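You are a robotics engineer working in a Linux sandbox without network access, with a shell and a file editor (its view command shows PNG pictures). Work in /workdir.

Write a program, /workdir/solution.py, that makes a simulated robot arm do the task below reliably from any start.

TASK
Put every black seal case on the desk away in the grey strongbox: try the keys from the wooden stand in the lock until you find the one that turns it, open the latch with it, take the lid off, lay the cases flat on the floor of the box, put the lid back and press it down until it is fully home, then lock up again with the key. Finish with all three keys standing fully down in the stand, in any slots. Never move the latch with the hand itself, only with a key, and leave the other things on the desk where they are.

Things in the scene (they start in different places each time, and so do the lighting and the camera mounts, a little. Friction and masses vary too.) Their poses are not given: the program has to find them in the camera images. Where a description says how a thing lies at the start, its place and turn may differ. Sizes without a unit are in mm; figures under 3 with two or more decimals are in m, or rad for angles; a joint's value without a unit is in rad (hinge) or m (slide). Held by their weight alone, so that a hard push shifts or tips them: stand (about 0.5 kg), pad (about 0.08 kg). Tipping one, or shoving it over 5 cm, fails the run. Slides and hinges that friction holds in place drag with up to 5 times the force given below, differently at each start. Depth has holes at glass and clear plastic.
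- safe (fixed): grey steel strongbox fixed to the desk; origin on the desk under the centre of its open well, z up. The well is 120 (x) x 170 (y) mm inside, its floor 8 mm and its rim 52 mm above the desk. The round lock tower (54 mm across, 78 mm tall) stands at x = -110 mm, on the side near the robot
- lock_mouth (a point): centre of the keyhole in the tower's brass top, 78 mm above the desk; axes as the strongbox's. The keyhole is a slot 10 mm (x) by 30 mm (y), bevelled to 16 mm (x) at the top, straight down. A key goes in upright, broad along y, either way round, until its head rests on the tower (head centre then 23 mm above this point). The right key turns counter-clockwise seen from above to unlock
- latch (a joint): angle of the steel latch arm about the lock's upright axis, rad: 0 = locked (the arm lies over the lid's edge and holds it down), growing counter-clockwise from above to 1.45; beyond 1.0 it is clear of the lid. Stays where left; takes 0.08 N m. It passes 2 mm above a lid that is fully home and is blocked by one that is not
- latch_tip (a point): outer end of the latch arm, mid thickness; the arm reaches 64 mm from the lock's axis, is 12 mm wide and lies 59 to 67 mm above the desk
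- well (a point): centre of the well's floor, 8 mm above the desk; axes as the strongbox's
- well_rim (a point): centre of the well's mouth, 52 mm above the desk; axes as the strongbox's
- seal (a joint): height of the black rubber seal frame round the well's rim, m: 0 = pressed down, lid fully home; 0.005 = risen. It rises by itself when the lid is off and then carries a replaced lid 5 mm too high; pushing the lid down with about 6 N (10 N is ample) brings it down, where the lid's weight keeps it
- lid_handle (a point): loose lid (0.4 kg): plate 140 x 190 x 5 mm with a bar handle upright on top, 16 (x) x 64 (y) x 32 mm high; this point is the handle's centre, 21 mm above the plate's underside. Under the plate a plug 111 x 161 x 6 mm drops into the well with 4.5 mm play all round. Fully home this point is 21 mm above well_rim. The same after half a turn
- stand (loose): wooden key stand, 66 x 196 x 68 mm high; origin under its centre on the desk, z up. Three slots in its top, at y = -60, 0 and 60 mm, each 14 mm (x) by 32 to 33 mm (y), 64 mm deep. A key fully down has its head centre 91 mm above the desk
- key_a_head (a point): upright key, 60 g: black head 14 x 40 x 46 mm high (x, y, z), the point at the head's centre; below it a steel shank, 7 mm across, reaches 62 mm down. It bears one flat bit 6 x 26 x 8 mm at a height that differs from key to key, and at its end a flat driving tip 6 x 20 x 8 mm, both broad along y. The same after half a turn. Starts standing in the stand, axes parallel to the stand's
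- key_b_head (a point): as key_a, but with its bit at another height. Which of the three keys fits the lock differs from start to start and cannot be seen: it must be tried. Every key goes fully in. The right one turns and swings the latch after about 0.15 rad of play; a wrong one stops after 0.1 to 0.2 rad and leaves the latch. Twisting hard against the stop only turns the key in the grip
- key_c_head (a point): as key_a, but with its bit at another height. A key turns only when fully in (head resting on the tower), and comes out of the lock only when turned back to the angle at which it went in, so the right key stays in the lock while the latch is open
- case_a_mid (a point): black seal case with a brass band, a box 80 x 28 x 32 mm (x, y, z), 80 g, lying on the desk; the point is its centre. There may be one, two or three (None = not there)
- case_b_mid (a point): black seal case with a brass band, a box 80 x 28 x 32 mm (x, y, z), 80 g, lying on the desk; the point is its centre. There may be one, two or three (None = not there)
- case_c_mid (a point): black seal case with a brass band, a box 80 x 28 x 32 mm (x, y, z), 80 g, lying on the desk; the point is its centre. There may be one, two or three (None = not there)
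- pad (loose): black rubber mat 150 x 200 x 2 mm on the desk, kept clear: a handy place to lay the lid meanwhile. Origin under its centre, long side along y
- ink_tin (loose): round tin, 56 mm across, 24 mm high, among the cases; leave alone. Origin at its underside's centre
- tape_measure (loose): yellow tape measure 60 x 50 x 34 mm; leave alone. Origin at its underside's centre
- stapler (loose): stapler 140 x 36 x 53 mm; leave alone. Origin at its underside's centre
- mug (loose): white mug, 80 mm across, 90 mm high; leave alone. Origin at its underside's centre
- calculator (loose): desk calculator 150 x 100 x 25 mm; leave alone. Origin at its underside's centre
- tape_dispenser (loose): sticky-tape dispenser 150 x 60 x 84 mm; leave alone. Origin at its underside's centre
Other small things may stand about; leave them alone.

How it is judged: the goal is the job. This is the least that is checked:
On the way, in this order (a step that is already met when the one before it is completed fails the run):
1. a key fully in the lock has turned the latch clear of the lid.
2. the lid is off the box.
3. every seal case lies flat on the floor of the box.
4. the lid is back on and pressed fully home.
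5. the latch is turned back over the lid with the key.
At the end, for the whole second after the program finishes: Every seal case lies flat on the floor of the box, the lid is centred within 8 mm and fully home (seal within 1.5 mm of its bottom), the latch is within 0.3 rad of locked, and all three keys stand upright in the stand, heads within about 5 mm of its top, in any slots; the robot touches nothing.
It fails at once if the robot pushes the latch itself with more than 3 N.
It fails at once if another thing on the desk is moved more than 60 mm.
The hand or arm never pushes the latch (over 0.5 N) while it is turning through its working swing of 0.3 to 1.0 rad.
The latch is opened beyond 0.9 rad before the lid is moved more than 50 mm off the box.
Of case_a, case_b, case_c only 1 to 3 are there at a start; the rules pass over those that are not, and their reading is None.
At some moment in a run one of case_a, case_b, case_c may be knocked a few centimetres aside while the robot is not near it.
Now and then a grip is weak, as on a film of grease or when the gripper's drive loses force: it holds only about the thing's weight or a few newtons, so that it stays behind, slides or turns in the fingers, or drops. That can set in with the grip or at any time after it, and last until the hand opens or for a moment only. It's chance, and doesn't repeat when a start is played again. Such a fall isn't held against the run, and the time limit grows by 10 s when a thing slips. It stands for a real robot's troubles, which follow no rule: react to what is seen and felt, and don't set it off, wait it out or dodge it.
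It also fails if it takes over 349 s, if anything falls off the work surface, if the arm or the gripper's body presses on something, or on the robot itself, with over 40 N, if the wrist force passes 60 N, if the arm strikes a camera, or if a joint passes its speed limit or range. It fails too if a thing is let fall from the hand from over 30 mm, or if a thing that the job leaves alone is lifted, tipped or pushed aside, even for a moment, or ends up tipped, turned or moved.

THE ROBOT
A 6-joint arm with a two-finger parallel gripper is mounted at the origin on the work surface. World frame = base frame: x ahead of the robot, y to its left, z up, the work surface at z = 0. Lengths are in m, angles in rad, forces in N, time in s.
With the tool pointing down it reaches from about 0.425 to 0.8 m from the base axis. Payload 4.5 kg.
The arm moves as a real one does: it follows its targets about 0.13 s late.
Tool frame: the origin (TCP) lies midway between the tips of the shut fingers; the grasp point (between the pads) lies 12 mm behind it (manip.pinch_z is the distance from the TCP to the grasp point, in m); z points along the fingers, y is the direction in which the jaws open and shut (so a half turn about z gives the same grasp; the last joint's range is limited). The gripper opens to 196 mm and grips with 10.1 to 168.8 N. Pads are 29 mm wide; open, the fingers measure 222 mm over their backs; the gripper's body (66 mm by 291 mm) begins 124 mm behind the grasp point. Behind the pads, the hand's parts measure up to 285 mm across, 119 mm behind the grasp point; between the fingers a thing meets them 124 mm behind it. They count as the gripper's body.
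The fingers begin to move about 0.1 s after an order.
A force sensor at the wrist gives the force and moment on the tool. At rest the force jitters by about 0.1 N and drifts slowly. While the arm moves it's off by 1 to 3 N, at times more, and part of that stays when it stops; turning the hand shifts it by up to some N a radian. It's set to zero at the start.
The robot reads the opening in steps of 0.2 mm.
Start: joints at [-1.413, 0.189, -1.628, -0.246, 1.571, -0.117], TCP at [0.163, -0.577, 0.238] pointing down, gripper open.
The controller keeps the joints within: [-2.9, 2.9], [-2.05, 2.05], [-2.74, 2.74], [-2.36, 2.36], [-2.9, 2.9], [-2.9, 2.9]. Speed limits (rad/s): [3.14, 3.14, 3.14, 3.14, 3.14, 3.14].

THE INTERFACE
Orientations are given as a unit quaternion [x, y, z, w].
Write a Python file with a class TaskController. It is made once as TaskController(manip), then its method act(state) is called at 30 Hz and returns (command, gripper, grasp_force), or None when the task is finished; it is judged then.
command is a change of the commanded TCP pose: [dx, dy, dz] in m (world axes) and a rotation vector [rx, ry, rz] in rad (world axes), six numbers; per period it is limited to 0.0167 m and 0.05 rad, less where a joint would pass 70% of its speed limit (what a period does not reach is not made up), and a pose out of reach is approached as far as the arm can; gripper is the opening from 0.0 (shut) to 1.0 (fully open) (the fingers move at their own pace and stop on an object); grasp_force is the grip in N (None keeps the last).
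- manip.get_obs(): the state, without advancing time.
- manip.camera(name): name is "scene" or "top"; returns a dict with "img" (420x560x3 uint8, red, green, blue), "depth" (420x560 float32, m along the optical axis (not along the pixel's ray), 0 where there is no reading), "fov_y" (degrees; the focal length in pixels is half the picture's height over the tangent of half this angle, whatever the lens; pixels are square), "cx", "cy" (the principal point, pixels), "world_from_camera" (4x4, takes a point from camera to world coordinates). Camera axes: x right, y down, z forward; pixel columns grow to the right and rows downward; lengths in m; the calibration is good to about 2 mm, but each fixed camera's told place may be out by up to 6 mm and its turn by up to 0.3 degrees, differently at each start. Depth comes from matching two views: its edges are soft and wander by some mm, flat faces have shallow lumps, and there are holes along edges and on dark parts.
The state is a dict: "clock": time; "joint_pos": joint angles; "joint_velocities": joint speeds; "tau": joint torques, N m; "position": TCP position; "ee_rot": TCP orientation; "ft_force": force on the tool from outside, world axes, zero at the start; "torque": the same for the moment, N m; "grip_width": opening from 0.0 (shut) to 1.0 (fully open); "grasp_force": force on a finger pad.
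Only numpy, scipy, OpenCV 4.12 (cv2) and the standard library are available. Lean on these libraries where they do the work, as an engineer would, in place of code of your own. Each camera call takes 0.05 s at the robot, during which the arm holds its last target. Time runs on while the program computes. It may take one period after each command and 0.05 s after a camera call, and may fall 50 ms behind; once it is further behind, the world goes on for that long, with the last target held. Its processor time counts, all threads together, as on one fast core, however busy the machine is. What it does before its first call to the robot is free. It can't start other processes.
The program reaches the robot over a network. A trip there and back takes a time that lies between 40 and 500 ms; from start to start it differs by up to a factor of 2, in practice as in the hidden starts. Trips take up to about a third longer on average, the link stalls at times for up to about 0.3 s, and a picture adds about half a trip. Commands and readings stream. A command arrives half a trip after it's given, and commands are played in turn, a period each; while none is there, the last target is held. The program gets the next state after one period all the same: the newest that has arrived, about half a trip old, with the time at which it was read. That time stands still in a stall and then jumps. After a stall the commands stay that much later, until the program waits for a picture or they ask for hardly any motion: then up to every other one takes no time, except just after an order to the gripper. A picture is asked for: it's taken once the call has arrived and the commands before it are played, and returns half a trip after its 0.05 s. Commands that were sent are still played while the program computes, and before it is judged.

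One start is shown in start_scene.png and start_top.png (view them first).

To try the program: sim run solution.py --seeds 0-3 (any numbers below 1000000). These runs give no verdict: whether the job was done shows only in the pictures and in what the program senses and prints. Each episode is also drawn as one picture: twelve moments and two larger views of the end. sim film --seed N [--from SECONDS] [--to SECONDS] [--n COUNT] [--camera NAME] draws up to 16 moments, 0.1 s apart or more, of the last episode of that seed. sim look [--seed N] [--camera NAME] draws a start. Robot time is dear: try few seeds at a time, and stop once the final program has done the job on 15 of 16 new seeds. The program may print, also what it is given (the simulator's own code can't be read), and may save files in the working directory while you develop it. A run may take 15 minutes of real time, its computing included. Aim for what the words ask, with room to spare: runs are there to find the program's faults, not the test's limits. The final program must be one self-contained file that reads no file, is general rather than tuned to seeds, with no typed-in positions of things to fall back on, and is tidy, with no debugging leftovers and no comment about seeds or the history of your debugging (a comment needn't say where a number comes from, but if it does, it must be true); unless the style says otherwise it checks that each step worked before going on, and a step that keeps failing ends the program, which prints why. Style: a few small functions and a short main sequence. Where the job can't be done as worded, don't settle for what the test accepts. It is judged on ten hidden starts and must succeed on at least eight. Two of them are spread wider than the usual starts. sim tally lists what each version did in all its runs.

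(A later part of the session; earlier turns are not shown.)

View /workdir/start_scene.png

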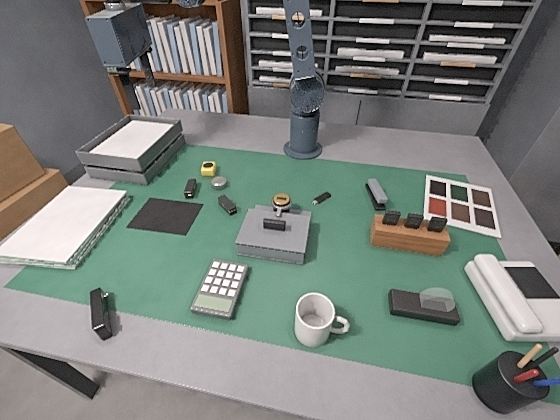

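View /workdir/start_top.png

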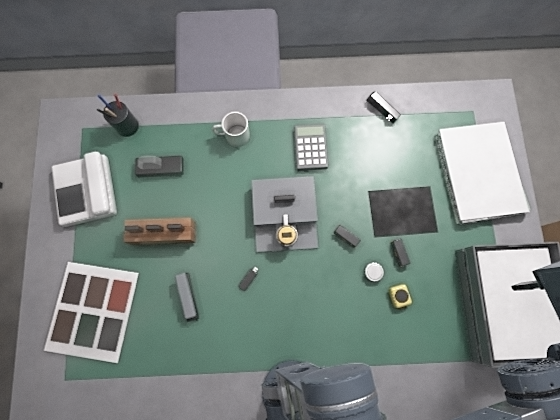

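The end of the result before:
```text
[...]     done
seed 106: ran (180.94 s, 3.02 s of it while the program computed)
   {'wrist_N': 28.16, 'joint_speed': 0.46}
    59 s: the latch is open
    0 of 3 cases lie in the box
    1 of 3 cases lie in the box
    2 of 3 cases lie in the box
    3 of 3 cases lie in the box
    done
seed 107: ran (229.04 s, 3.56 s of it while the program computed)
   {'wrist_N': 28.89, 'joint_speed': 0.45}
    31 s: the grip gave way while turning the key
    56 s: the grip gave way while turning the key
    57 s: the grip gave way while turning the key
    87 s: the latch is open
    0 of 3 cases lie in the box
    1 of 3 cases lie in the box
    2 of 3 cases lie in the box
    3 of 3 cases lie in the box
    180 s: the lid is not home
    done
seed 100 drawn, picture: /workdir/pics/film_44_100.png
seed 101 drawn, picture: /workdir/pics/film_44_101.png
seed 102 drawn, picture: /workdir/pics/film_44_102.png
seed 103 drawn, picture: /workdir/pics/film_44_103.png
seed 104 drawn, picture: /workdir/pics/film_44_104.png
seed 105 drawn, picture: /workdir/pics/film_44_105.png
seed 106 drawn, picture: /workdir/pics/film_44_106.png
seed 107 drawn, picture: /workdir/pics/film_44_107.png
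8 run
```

```bash
cd /workdir; sim film --seed 107 --from 160 --to 190 --n 12 --camera scene;  sim run solution.py --seeds 108-115 | tee f2.txt | grep -v -e printed -e drawn | sed 's/peaks (.*)://'; sim tally | tail -4; ls -t pics | head -12
```

```text
picture: /workdir/pics/part_0_107.png
seed 108: ran (174.42 s, 2.27 s of it while the program computed)
   {'wrist_N': 30.38, 'joint_speed': 0.46}
    87 s: the latch is open
    0 of 1 cases lie in the box
    1 of 1 cases lie in the box
    149 s: the grip gave way while turning the key
    151 s: the grip gave way while turning the key
    done
seed 109: ran (171.76 s, 2.25 s of it while the program computed)
   {'wrist_N': 27.97, 'joint_speed': 0.39}
    35 s: the grip gave way while lifting
    49 s: the grip gave way while lifting
    87 s: the grip gave way while turning the key
    91 s: the latch is open
    0 of 1 cases lie in the box
    1 of 1 cases lie in the box
    done
seed 110: ran (162.41 s, 3.58 s of it while the program computed)
   {'wrist_N': 28.6, 'joint_speed': 0.46}
    35 s: the latch is open
    0 of 3 cases lie in the box
    53 s: the case has moved
    0 of 3 cases lie in the box
    1 of 3 cases lie in the box
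    2 of 3 cases lie in the box
    3 of 3 cases lie in the box
    141 s: the grip gave way while turning the key
    done
seed 111: ran (193.9 s, 2.67 s of it while the program computed)
   {'wrist_N': 28.3, 'joint_speed': 0.4}
    22 s: the grip gave way while lifting
    49 s: the grip gave way while lifting
    50 s: the grip gave way while lifting
    91 s: the latch is open
    0 of 2 cases lie in the box
    1 of 2 cases lie in the box
    2 of 2 cases lie in the box
    done
seed 112: ran (180.53 s, 3.23 s of it while the program computed)
   {'wrist_N': 28.7, 'joint_speed': 0.46}
    58 s: the latch is open
    0 of 3 cases lie in the box
    1 of 3 cases lie in the box
    2 of 3 cases lie in the box
    121 s: the grip gave way while lifting
    3 of 3 cases lie in the box
    done
seed 113: ran (191.62 s, 2.72 s of it while the program computed)
   {'wrist_N': 28.82, 'joint_speed': 0.4}
    58 s: the grip gave way while turning the key
    88 s: the latch is open
    0 of 2 cases lie in the box
    1 of 2 cases lie in the box
    2 of 2 cases lie in the box
    done
seed 114: ran (154.68 s, 3.25 s of it while the program computed)
   {'wrist_N': 30.65, 'joint_speed': 0.45}
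    35 s: the latch is open
    0 of 3 cases lie in the box
    1 of 3 cases lie in the box
    2 of 3 cases lie in the box
    3 of 3 cases lie in the box
    done
seed 115: ran (163.22 s, 3.66 s of it while the program computed)
   {'wrist_N': 28.7, 'joint_speed': 0.4}
    35 s: the latch is open
    0 of 3 cases lie in the box
    1 of 3 cases lie in the box
    2 of 3 cases lie in the box
    94 s: the grip gave way while lifting
    3 of 3 cases lie in the box
    114 s: the thing stayed behind
    done
8 run
version 6, dev.py: 8 runs, on seeds 12-19; peak wrist force 30 N, highest fall 0 mm, largest shift of a thing to be left alone 4 mm
version 7, dev.py: 4 runs, on seeds 4-5,12-13; peak wrist force 30 N, highest fall 123 mm, largest shift of a thing to be left alone 4 mm
version 8, dev.py: 2 runs, on seeds 3,17; peak wrist force 36 N, highest fall 0 mm, largest shift of a thing to be left alone 0 mm
version 9, solution.py as it stands: 16 runs, on seeds 100-115; peak wrist force 33 N, highest fall 3 mm, largest shift of a thing to be left alone 5 mm
film_52_115.png
film_52_114.png
film_52_113.png
film_52_112.png
film_52_111.png
film_52_110.png
film_52_109.png
film_52_108.png
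part_0_107.png
film_44_107.png
film_44_106.png
film_44_105.png
```

```bash
cd /workdir; sim tally; cat > a.py <<'E'
import pickle,glob,numpy as np,cv2
tiles=[]
for k in '70366 85065 81933 58197 61688 88790 71433 84351'.split():
    log,pics,fix=pickle.load(open(f'old/{k}.pkl','rb'))
    T=[c['img'].astype(np.float32) for t,n,c in pics if n=='top']
    d=np.mean(T[-3:],0)-np.mean(T[:3],0)
    im=np.clip(128+2*d[60:350,90:480,::-1],0,255).astype(np.uint8); im=cv2.resize(im,None,fx=1.25,fy=1.25); cv2.putText(im,k,(0,20),0,.7,(0,255,255)); tiles.append(im)
cv2.imwrite('v.png',np.vstack([np.hstack(tiles[:4]),np.hstack(tiles[4:])]))
E
python3 a.py
```

View /workdir/v.png

View /workdir/pics/part_0_107.png

```text
version 1, cap.py: 2 runs, on seeds 0-1; peak wrist force 0 N, highest fall 0 mm, largest shift of a thing to be left alone 0 mm
version 2, cap.py: 10 runs, on seeds 2-11; peak wrist force 0 N, highest fall 0 mm, largest shift of a thing to be left alone 0 mm
version 3, e1.py: 1 runs, on seeds 0; peak wrist force 52 N, highest fall 0 mm, largest shift of a thing to be left alone 0 mm
version 4, dev.py: 1 runs, on seeds 0; peak wrist force 30 N, highest fall 0 mm, largest shift of a thing to be left alone 0 mm
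version 5, dev.py: 8 runs, on seeds 1-8; peak wrist force 37 N, highest fall 0 mm, largest shift of a thing to be left alone 1 mm
version 6, dev.py: 8 runs, on seeds 12-19; peak wrist force 30 N, highest fall 0 mm, largest shift of a thing to be left alone 4 mm
version 7, dev.py: 4 runs, on seeds 4-5,12-13; peak wrist force 30 N, highest fall 123 mm, largest shift of a thing to be left alone 4 mm
version 8, dev.py: 2 runs, on seeds 3,17; peak wrist force 36 N, highest fall 0 mm, largest shift of a thing to be left alone 0 mm
version 9, solution.py as it stands: 16 runs, on seeds 100-115; peak wrist force 33 N, highest fall 3 mm, largest shift of a thing to be left alone 5 mm
```

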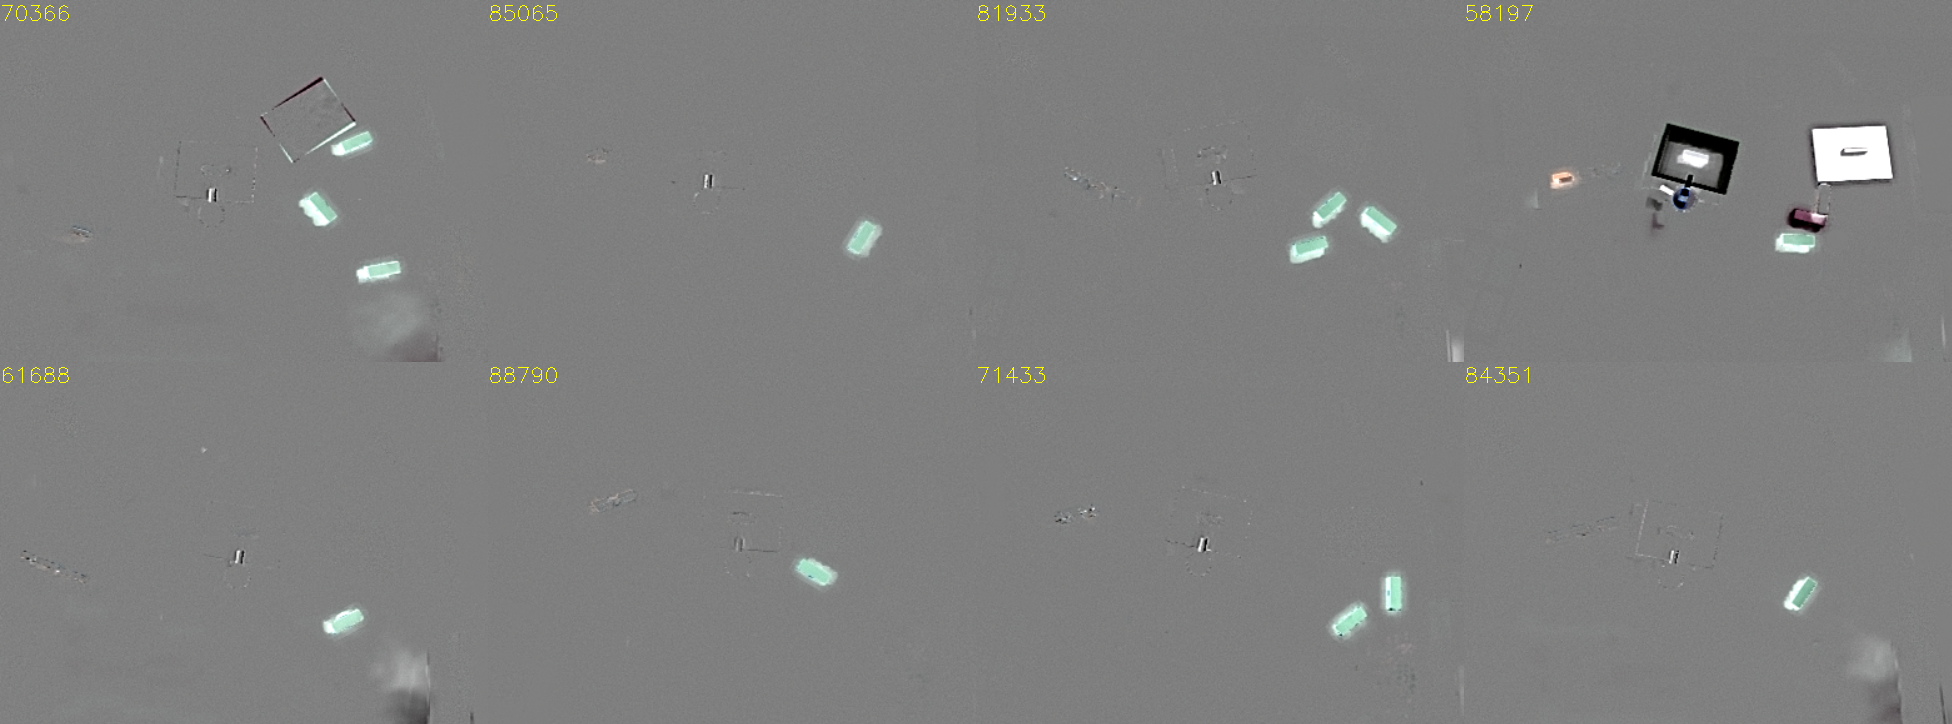

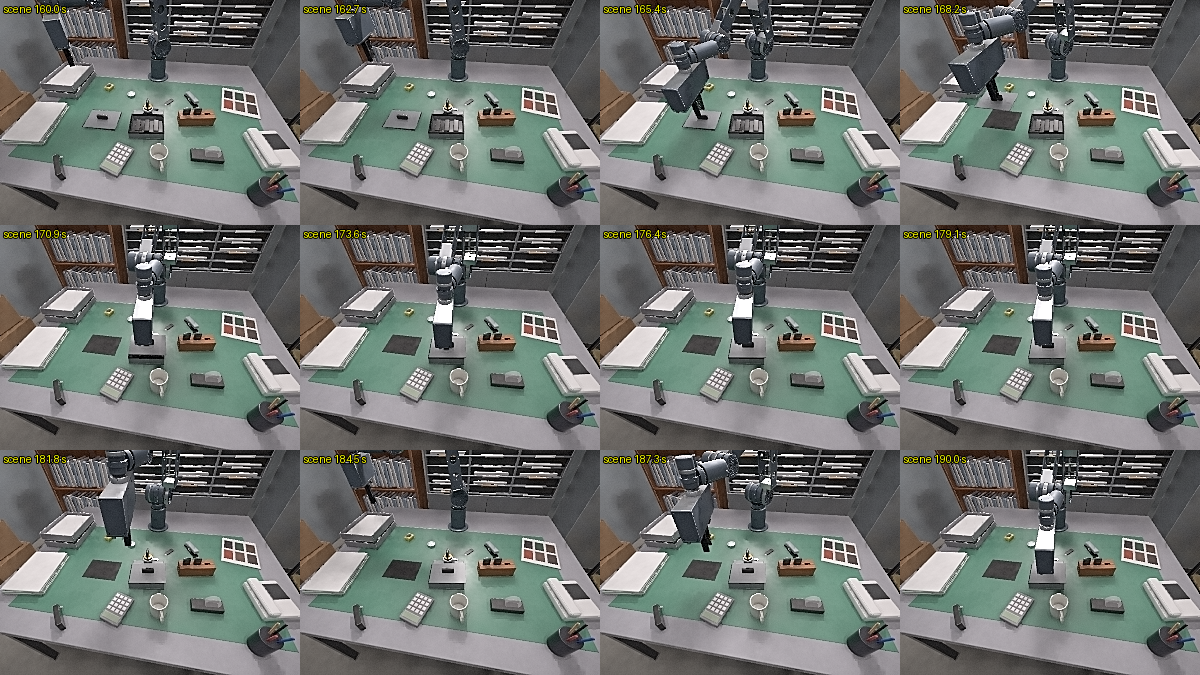

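```bash
cd /workdir; cat > a.py <<'E'
import subprocess,glob,cv2,numpy as np
D=[];E=[]
for s in range(100,116):
    p=subprocess.run(f'sim look --seed {s} --camera top',shell=True,capture_output=True,text=True).stdout.split()[-1]
    a=cv2.imread(p); f=cv2.imread(glob.glob(f'pics/film_*_{s}.png')[0]); b=cv2.resize(f[675:,:600],(560,420),interpolation=cv2.INTER_CUBIC)
    g=lambda x:cv2.GaussianBlur(x.astype(np.float32),(0,0),1.0)
    d=np.clip(128+3*(g(b)-g(a)),0,255).astype(np.uint8)[70:340,70:500]; e=cv2.resize(f[675+150:675+310,600+220:600+520],None,fx=1.5,fy=1.5,interpolation=cv2.INTER_CUBIC)
    for x,L in((d,D),(e,E)): x=x.copy(); cv2.putText(x,str(s),(0,20),0,.7,(0,255,255),2); L.append(x)
for n,L in(('v',D),('w',E)): cv2.imwrite(n+'.png',np.vstack([np.hstack(L[i:i+4]) for i in range(0,16,4)]))
E
python3 a.py
```

View /workdir/v.png

View /workdir/w.png

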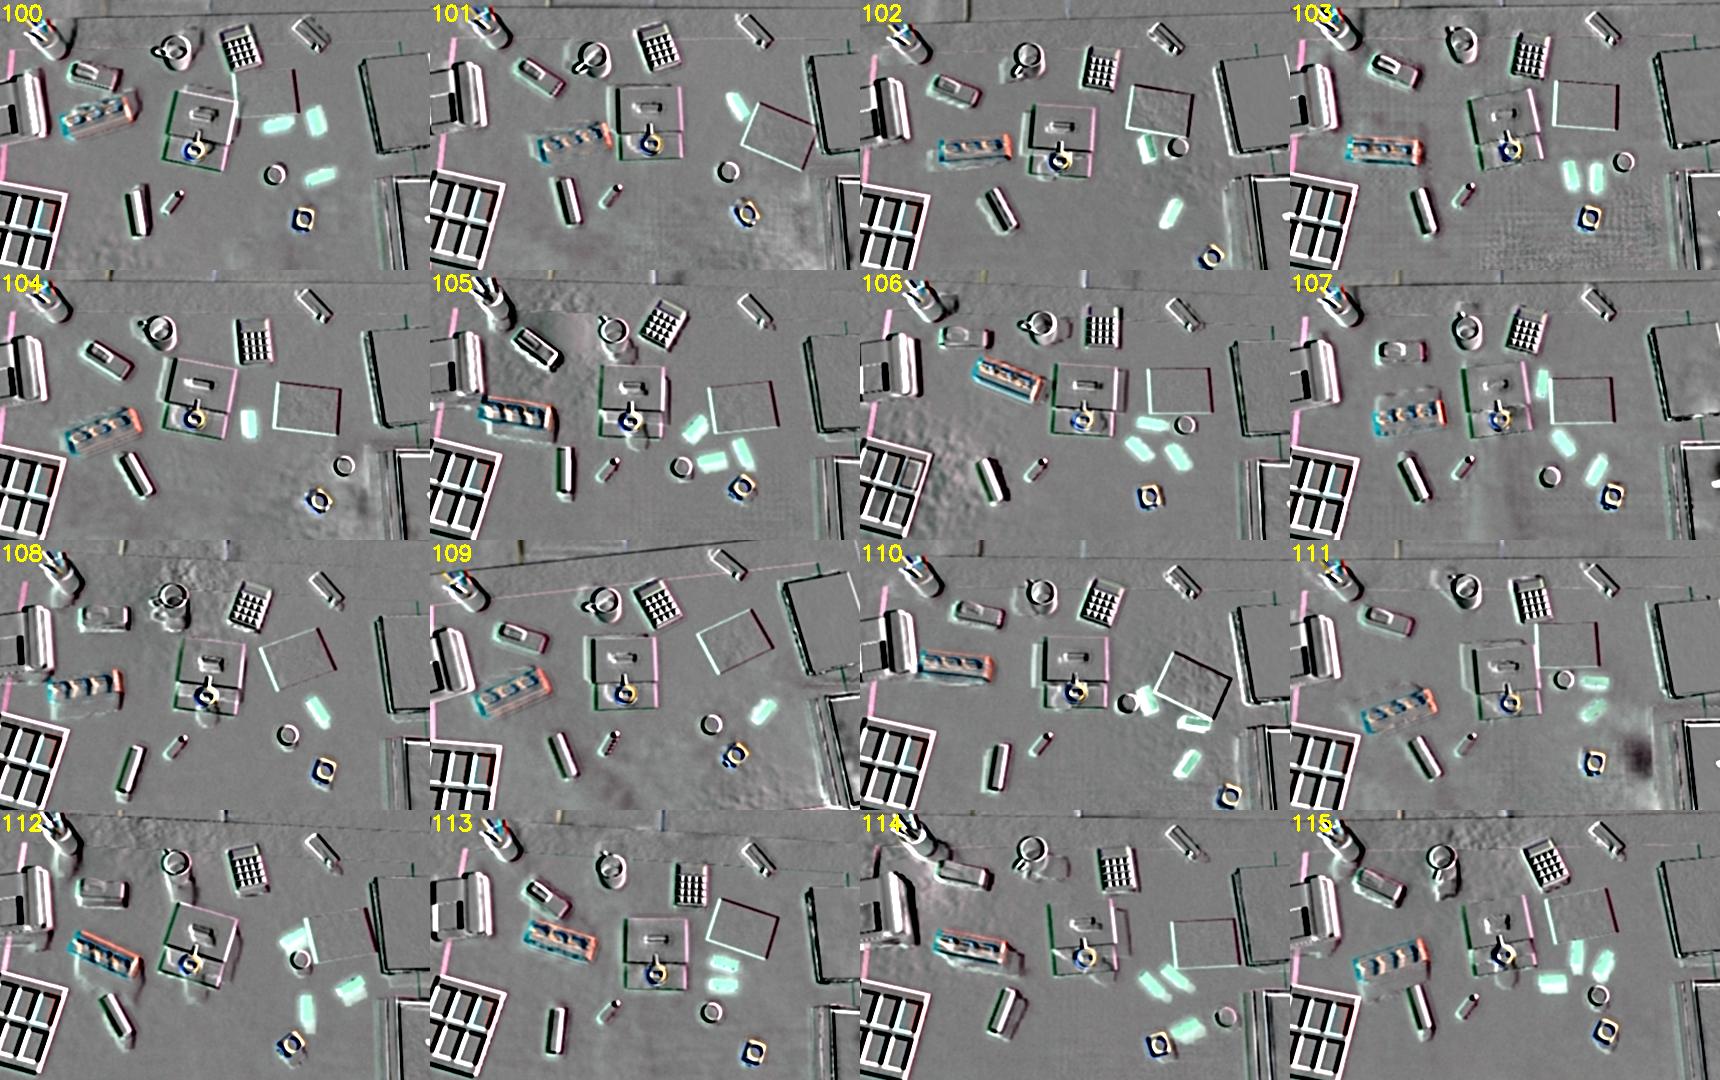

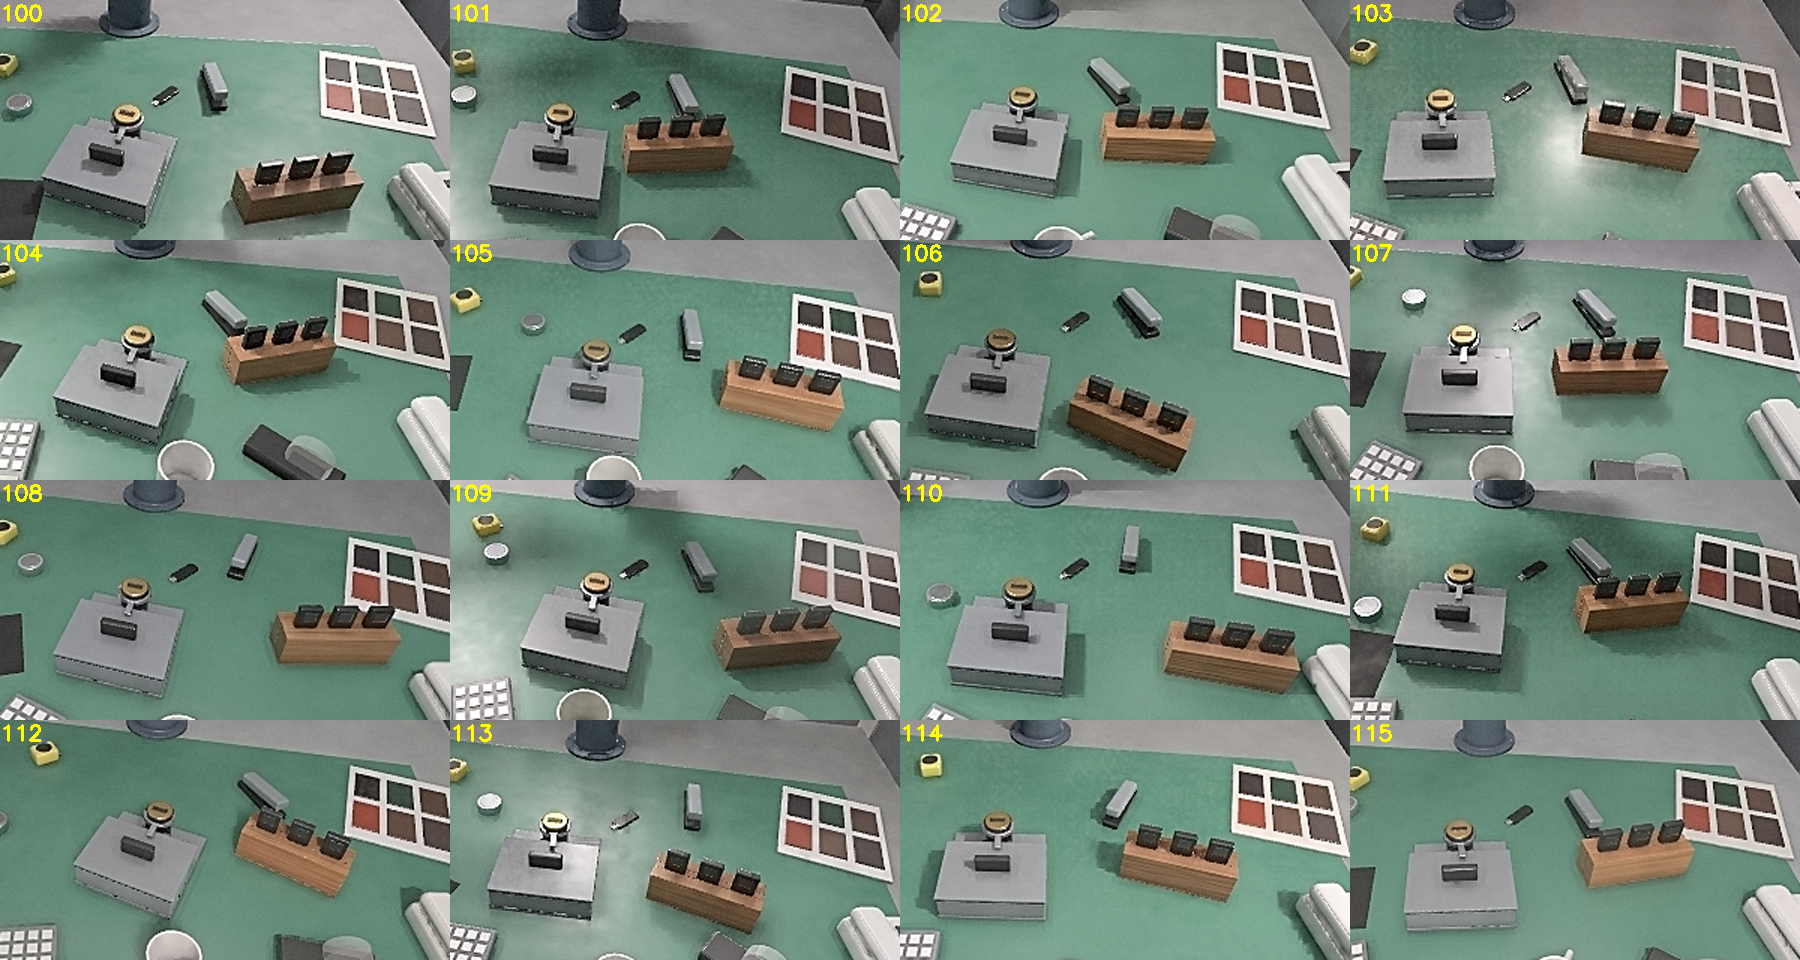

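```bash
cd /workdir; python3 - <<'E'
s=open('a.py').read()
s=s.replace("    d=np.clip","""    G=lambda x:cv2.cvtColor(g(x),cv2.COLOR_BGR2GRAY)
    M=cv2.findTransformECC(G(a),G(b),np.float32([[1,0,3],[0,1,0]]),cv2.MOTION_AFFINE)[1]; b=cv2.warpAffine(b,M,(560,420),flags=cv2.INTER_CUBIC|cv2.WARP_INVERSE_MAP)
    d=np.clip""")
open('a.py','w').write(s)
E
python3 a.py
```

View /workdir/v.png

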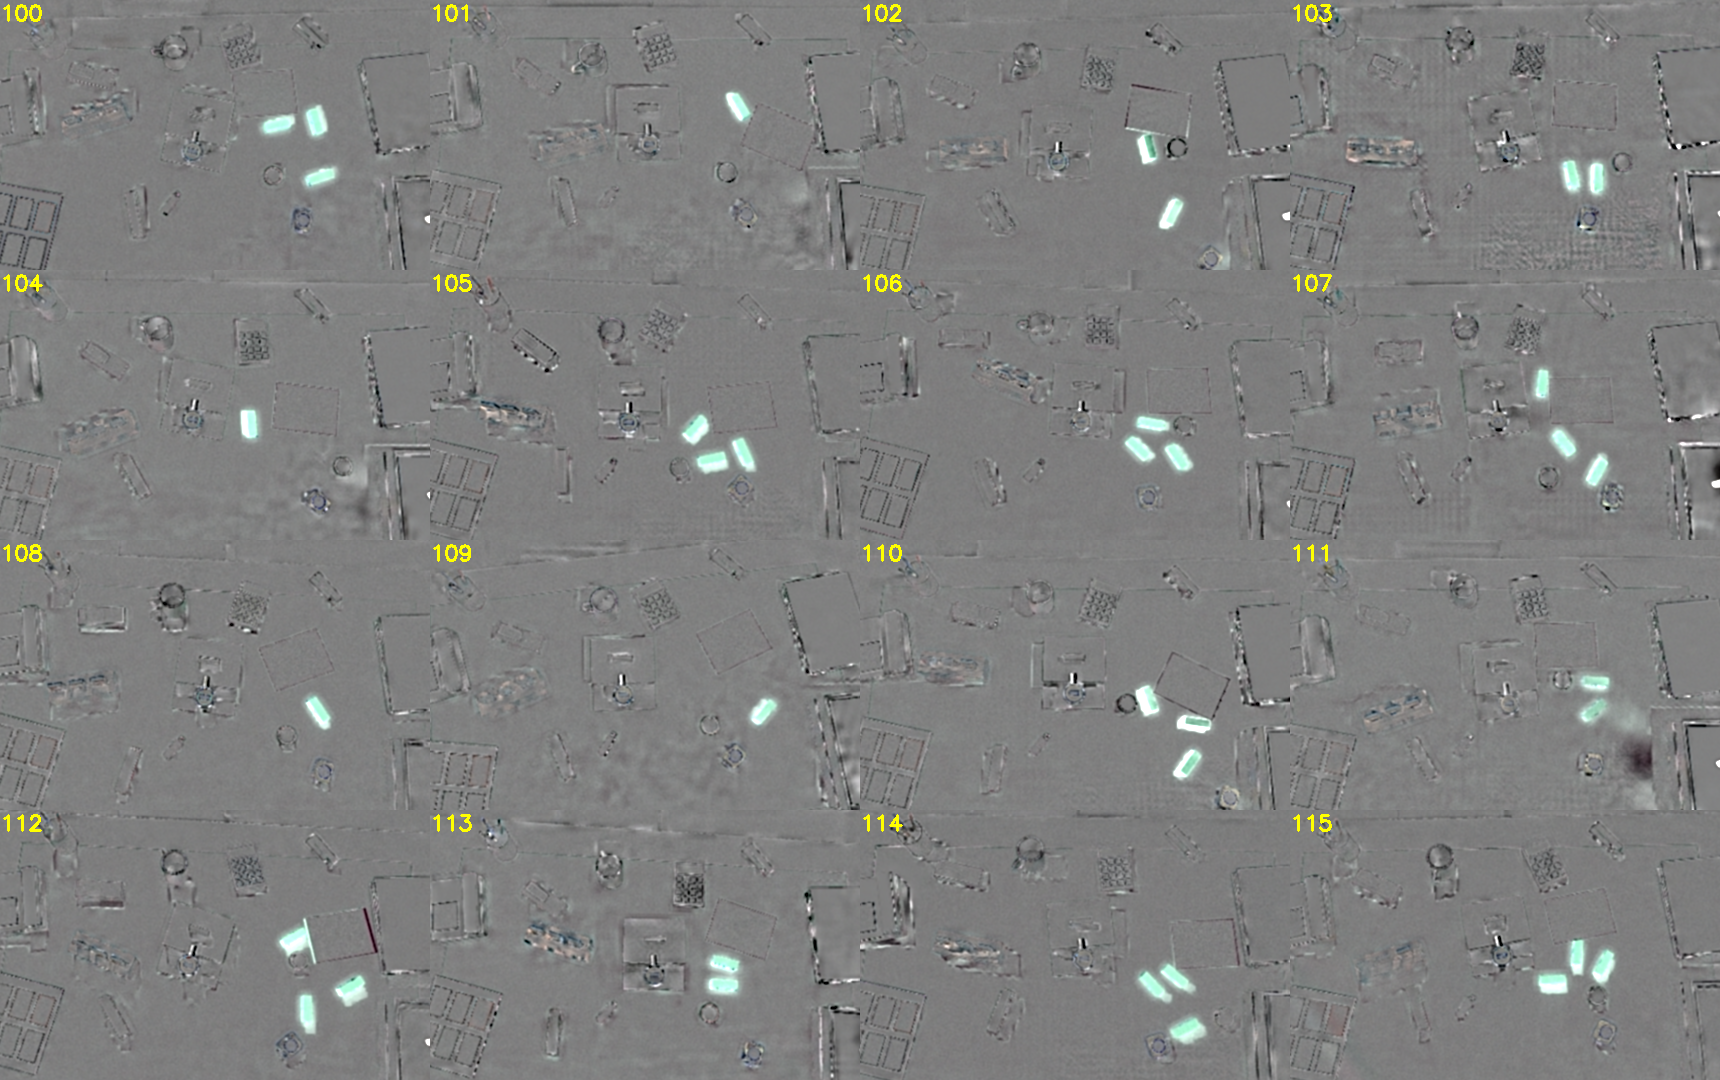

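```bash
cd /workdir; sim film --seed 112 --from 0 --to 75 --n 16 --camera scene; python3 -c "
import cv2,glob,numpy as np
f=cv2.imread(sorted(glob.glob('pics/part_*_112.png'))[-1]); h,w=f.shape[0]//4,f.shape[1]//4
T=[f[i*h:(i+1)*h,j*w:(j+1)*w] for i in range(4) for j in range(4)]
T=[np.vstack([cv2.resize(t[:14,:100],(420,42)),cv2.resize(t[int(.36*h):int(.64*h),int(.17*w):int(.52*w)],(420,250),interpolation=cv2.INTER_CUBIC)]) for t in T]
cv2.imwrite('v.png',np.vstack([np.hstack(T[i:i+4]) for i in range(0,16,4)]))"; cat f1.txt f2.txt | grep -o "s: the .*" | sort | uniq -c; grep -c "DEV\|seed" solution.py; wc -l solution.py; sim tally | tail -1
```

View /workdir/v.png

```text
picture: /workdir/pics/part_1_112.png
      1 s: the case has moved
     11 s: the grip gave way while lifting
      9 s: the grip gave way while turning the key
     16 s: the latch is open
      1 s: the lid is not home
      1 s: the thing stayed behind
0
683 solution.py
version 9, solution.py as it stands: 16 runs, on seeds 100-115; peak wrist force 33 N, highest fall 3 mm, largest shift of a thing to be left alone 5 mm
```

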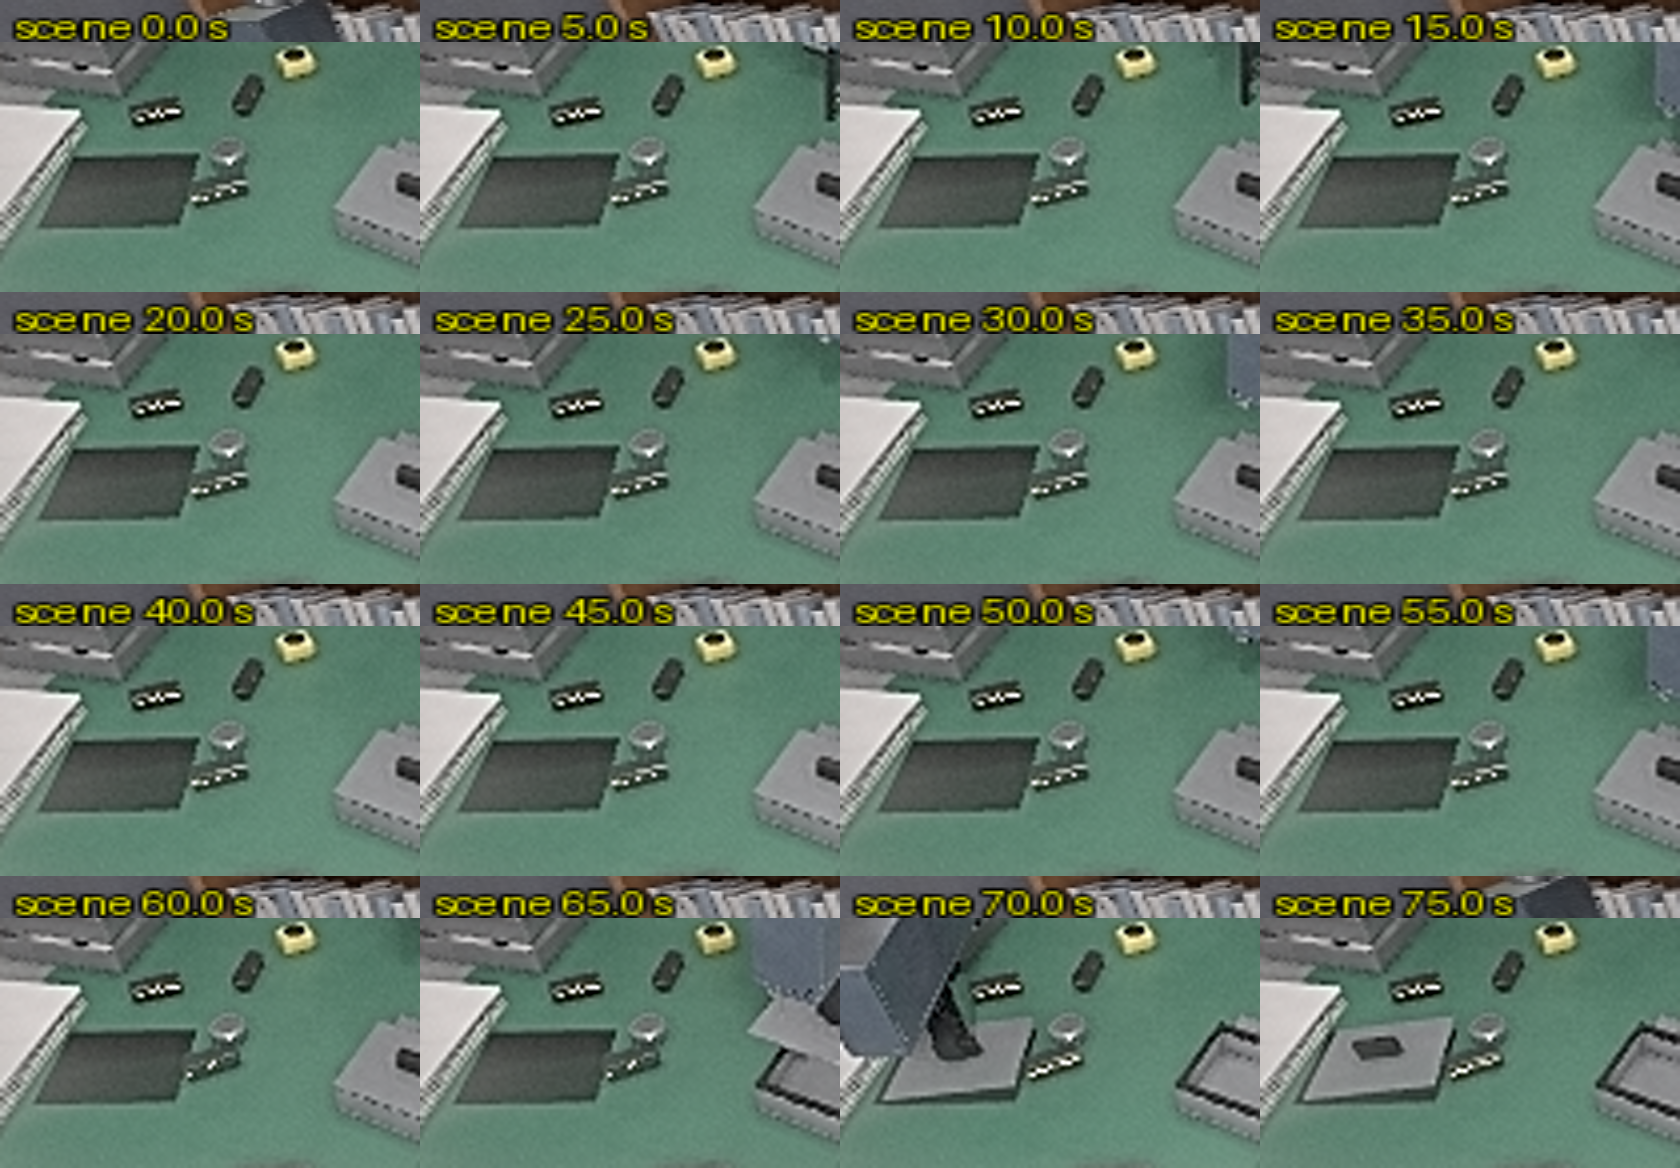

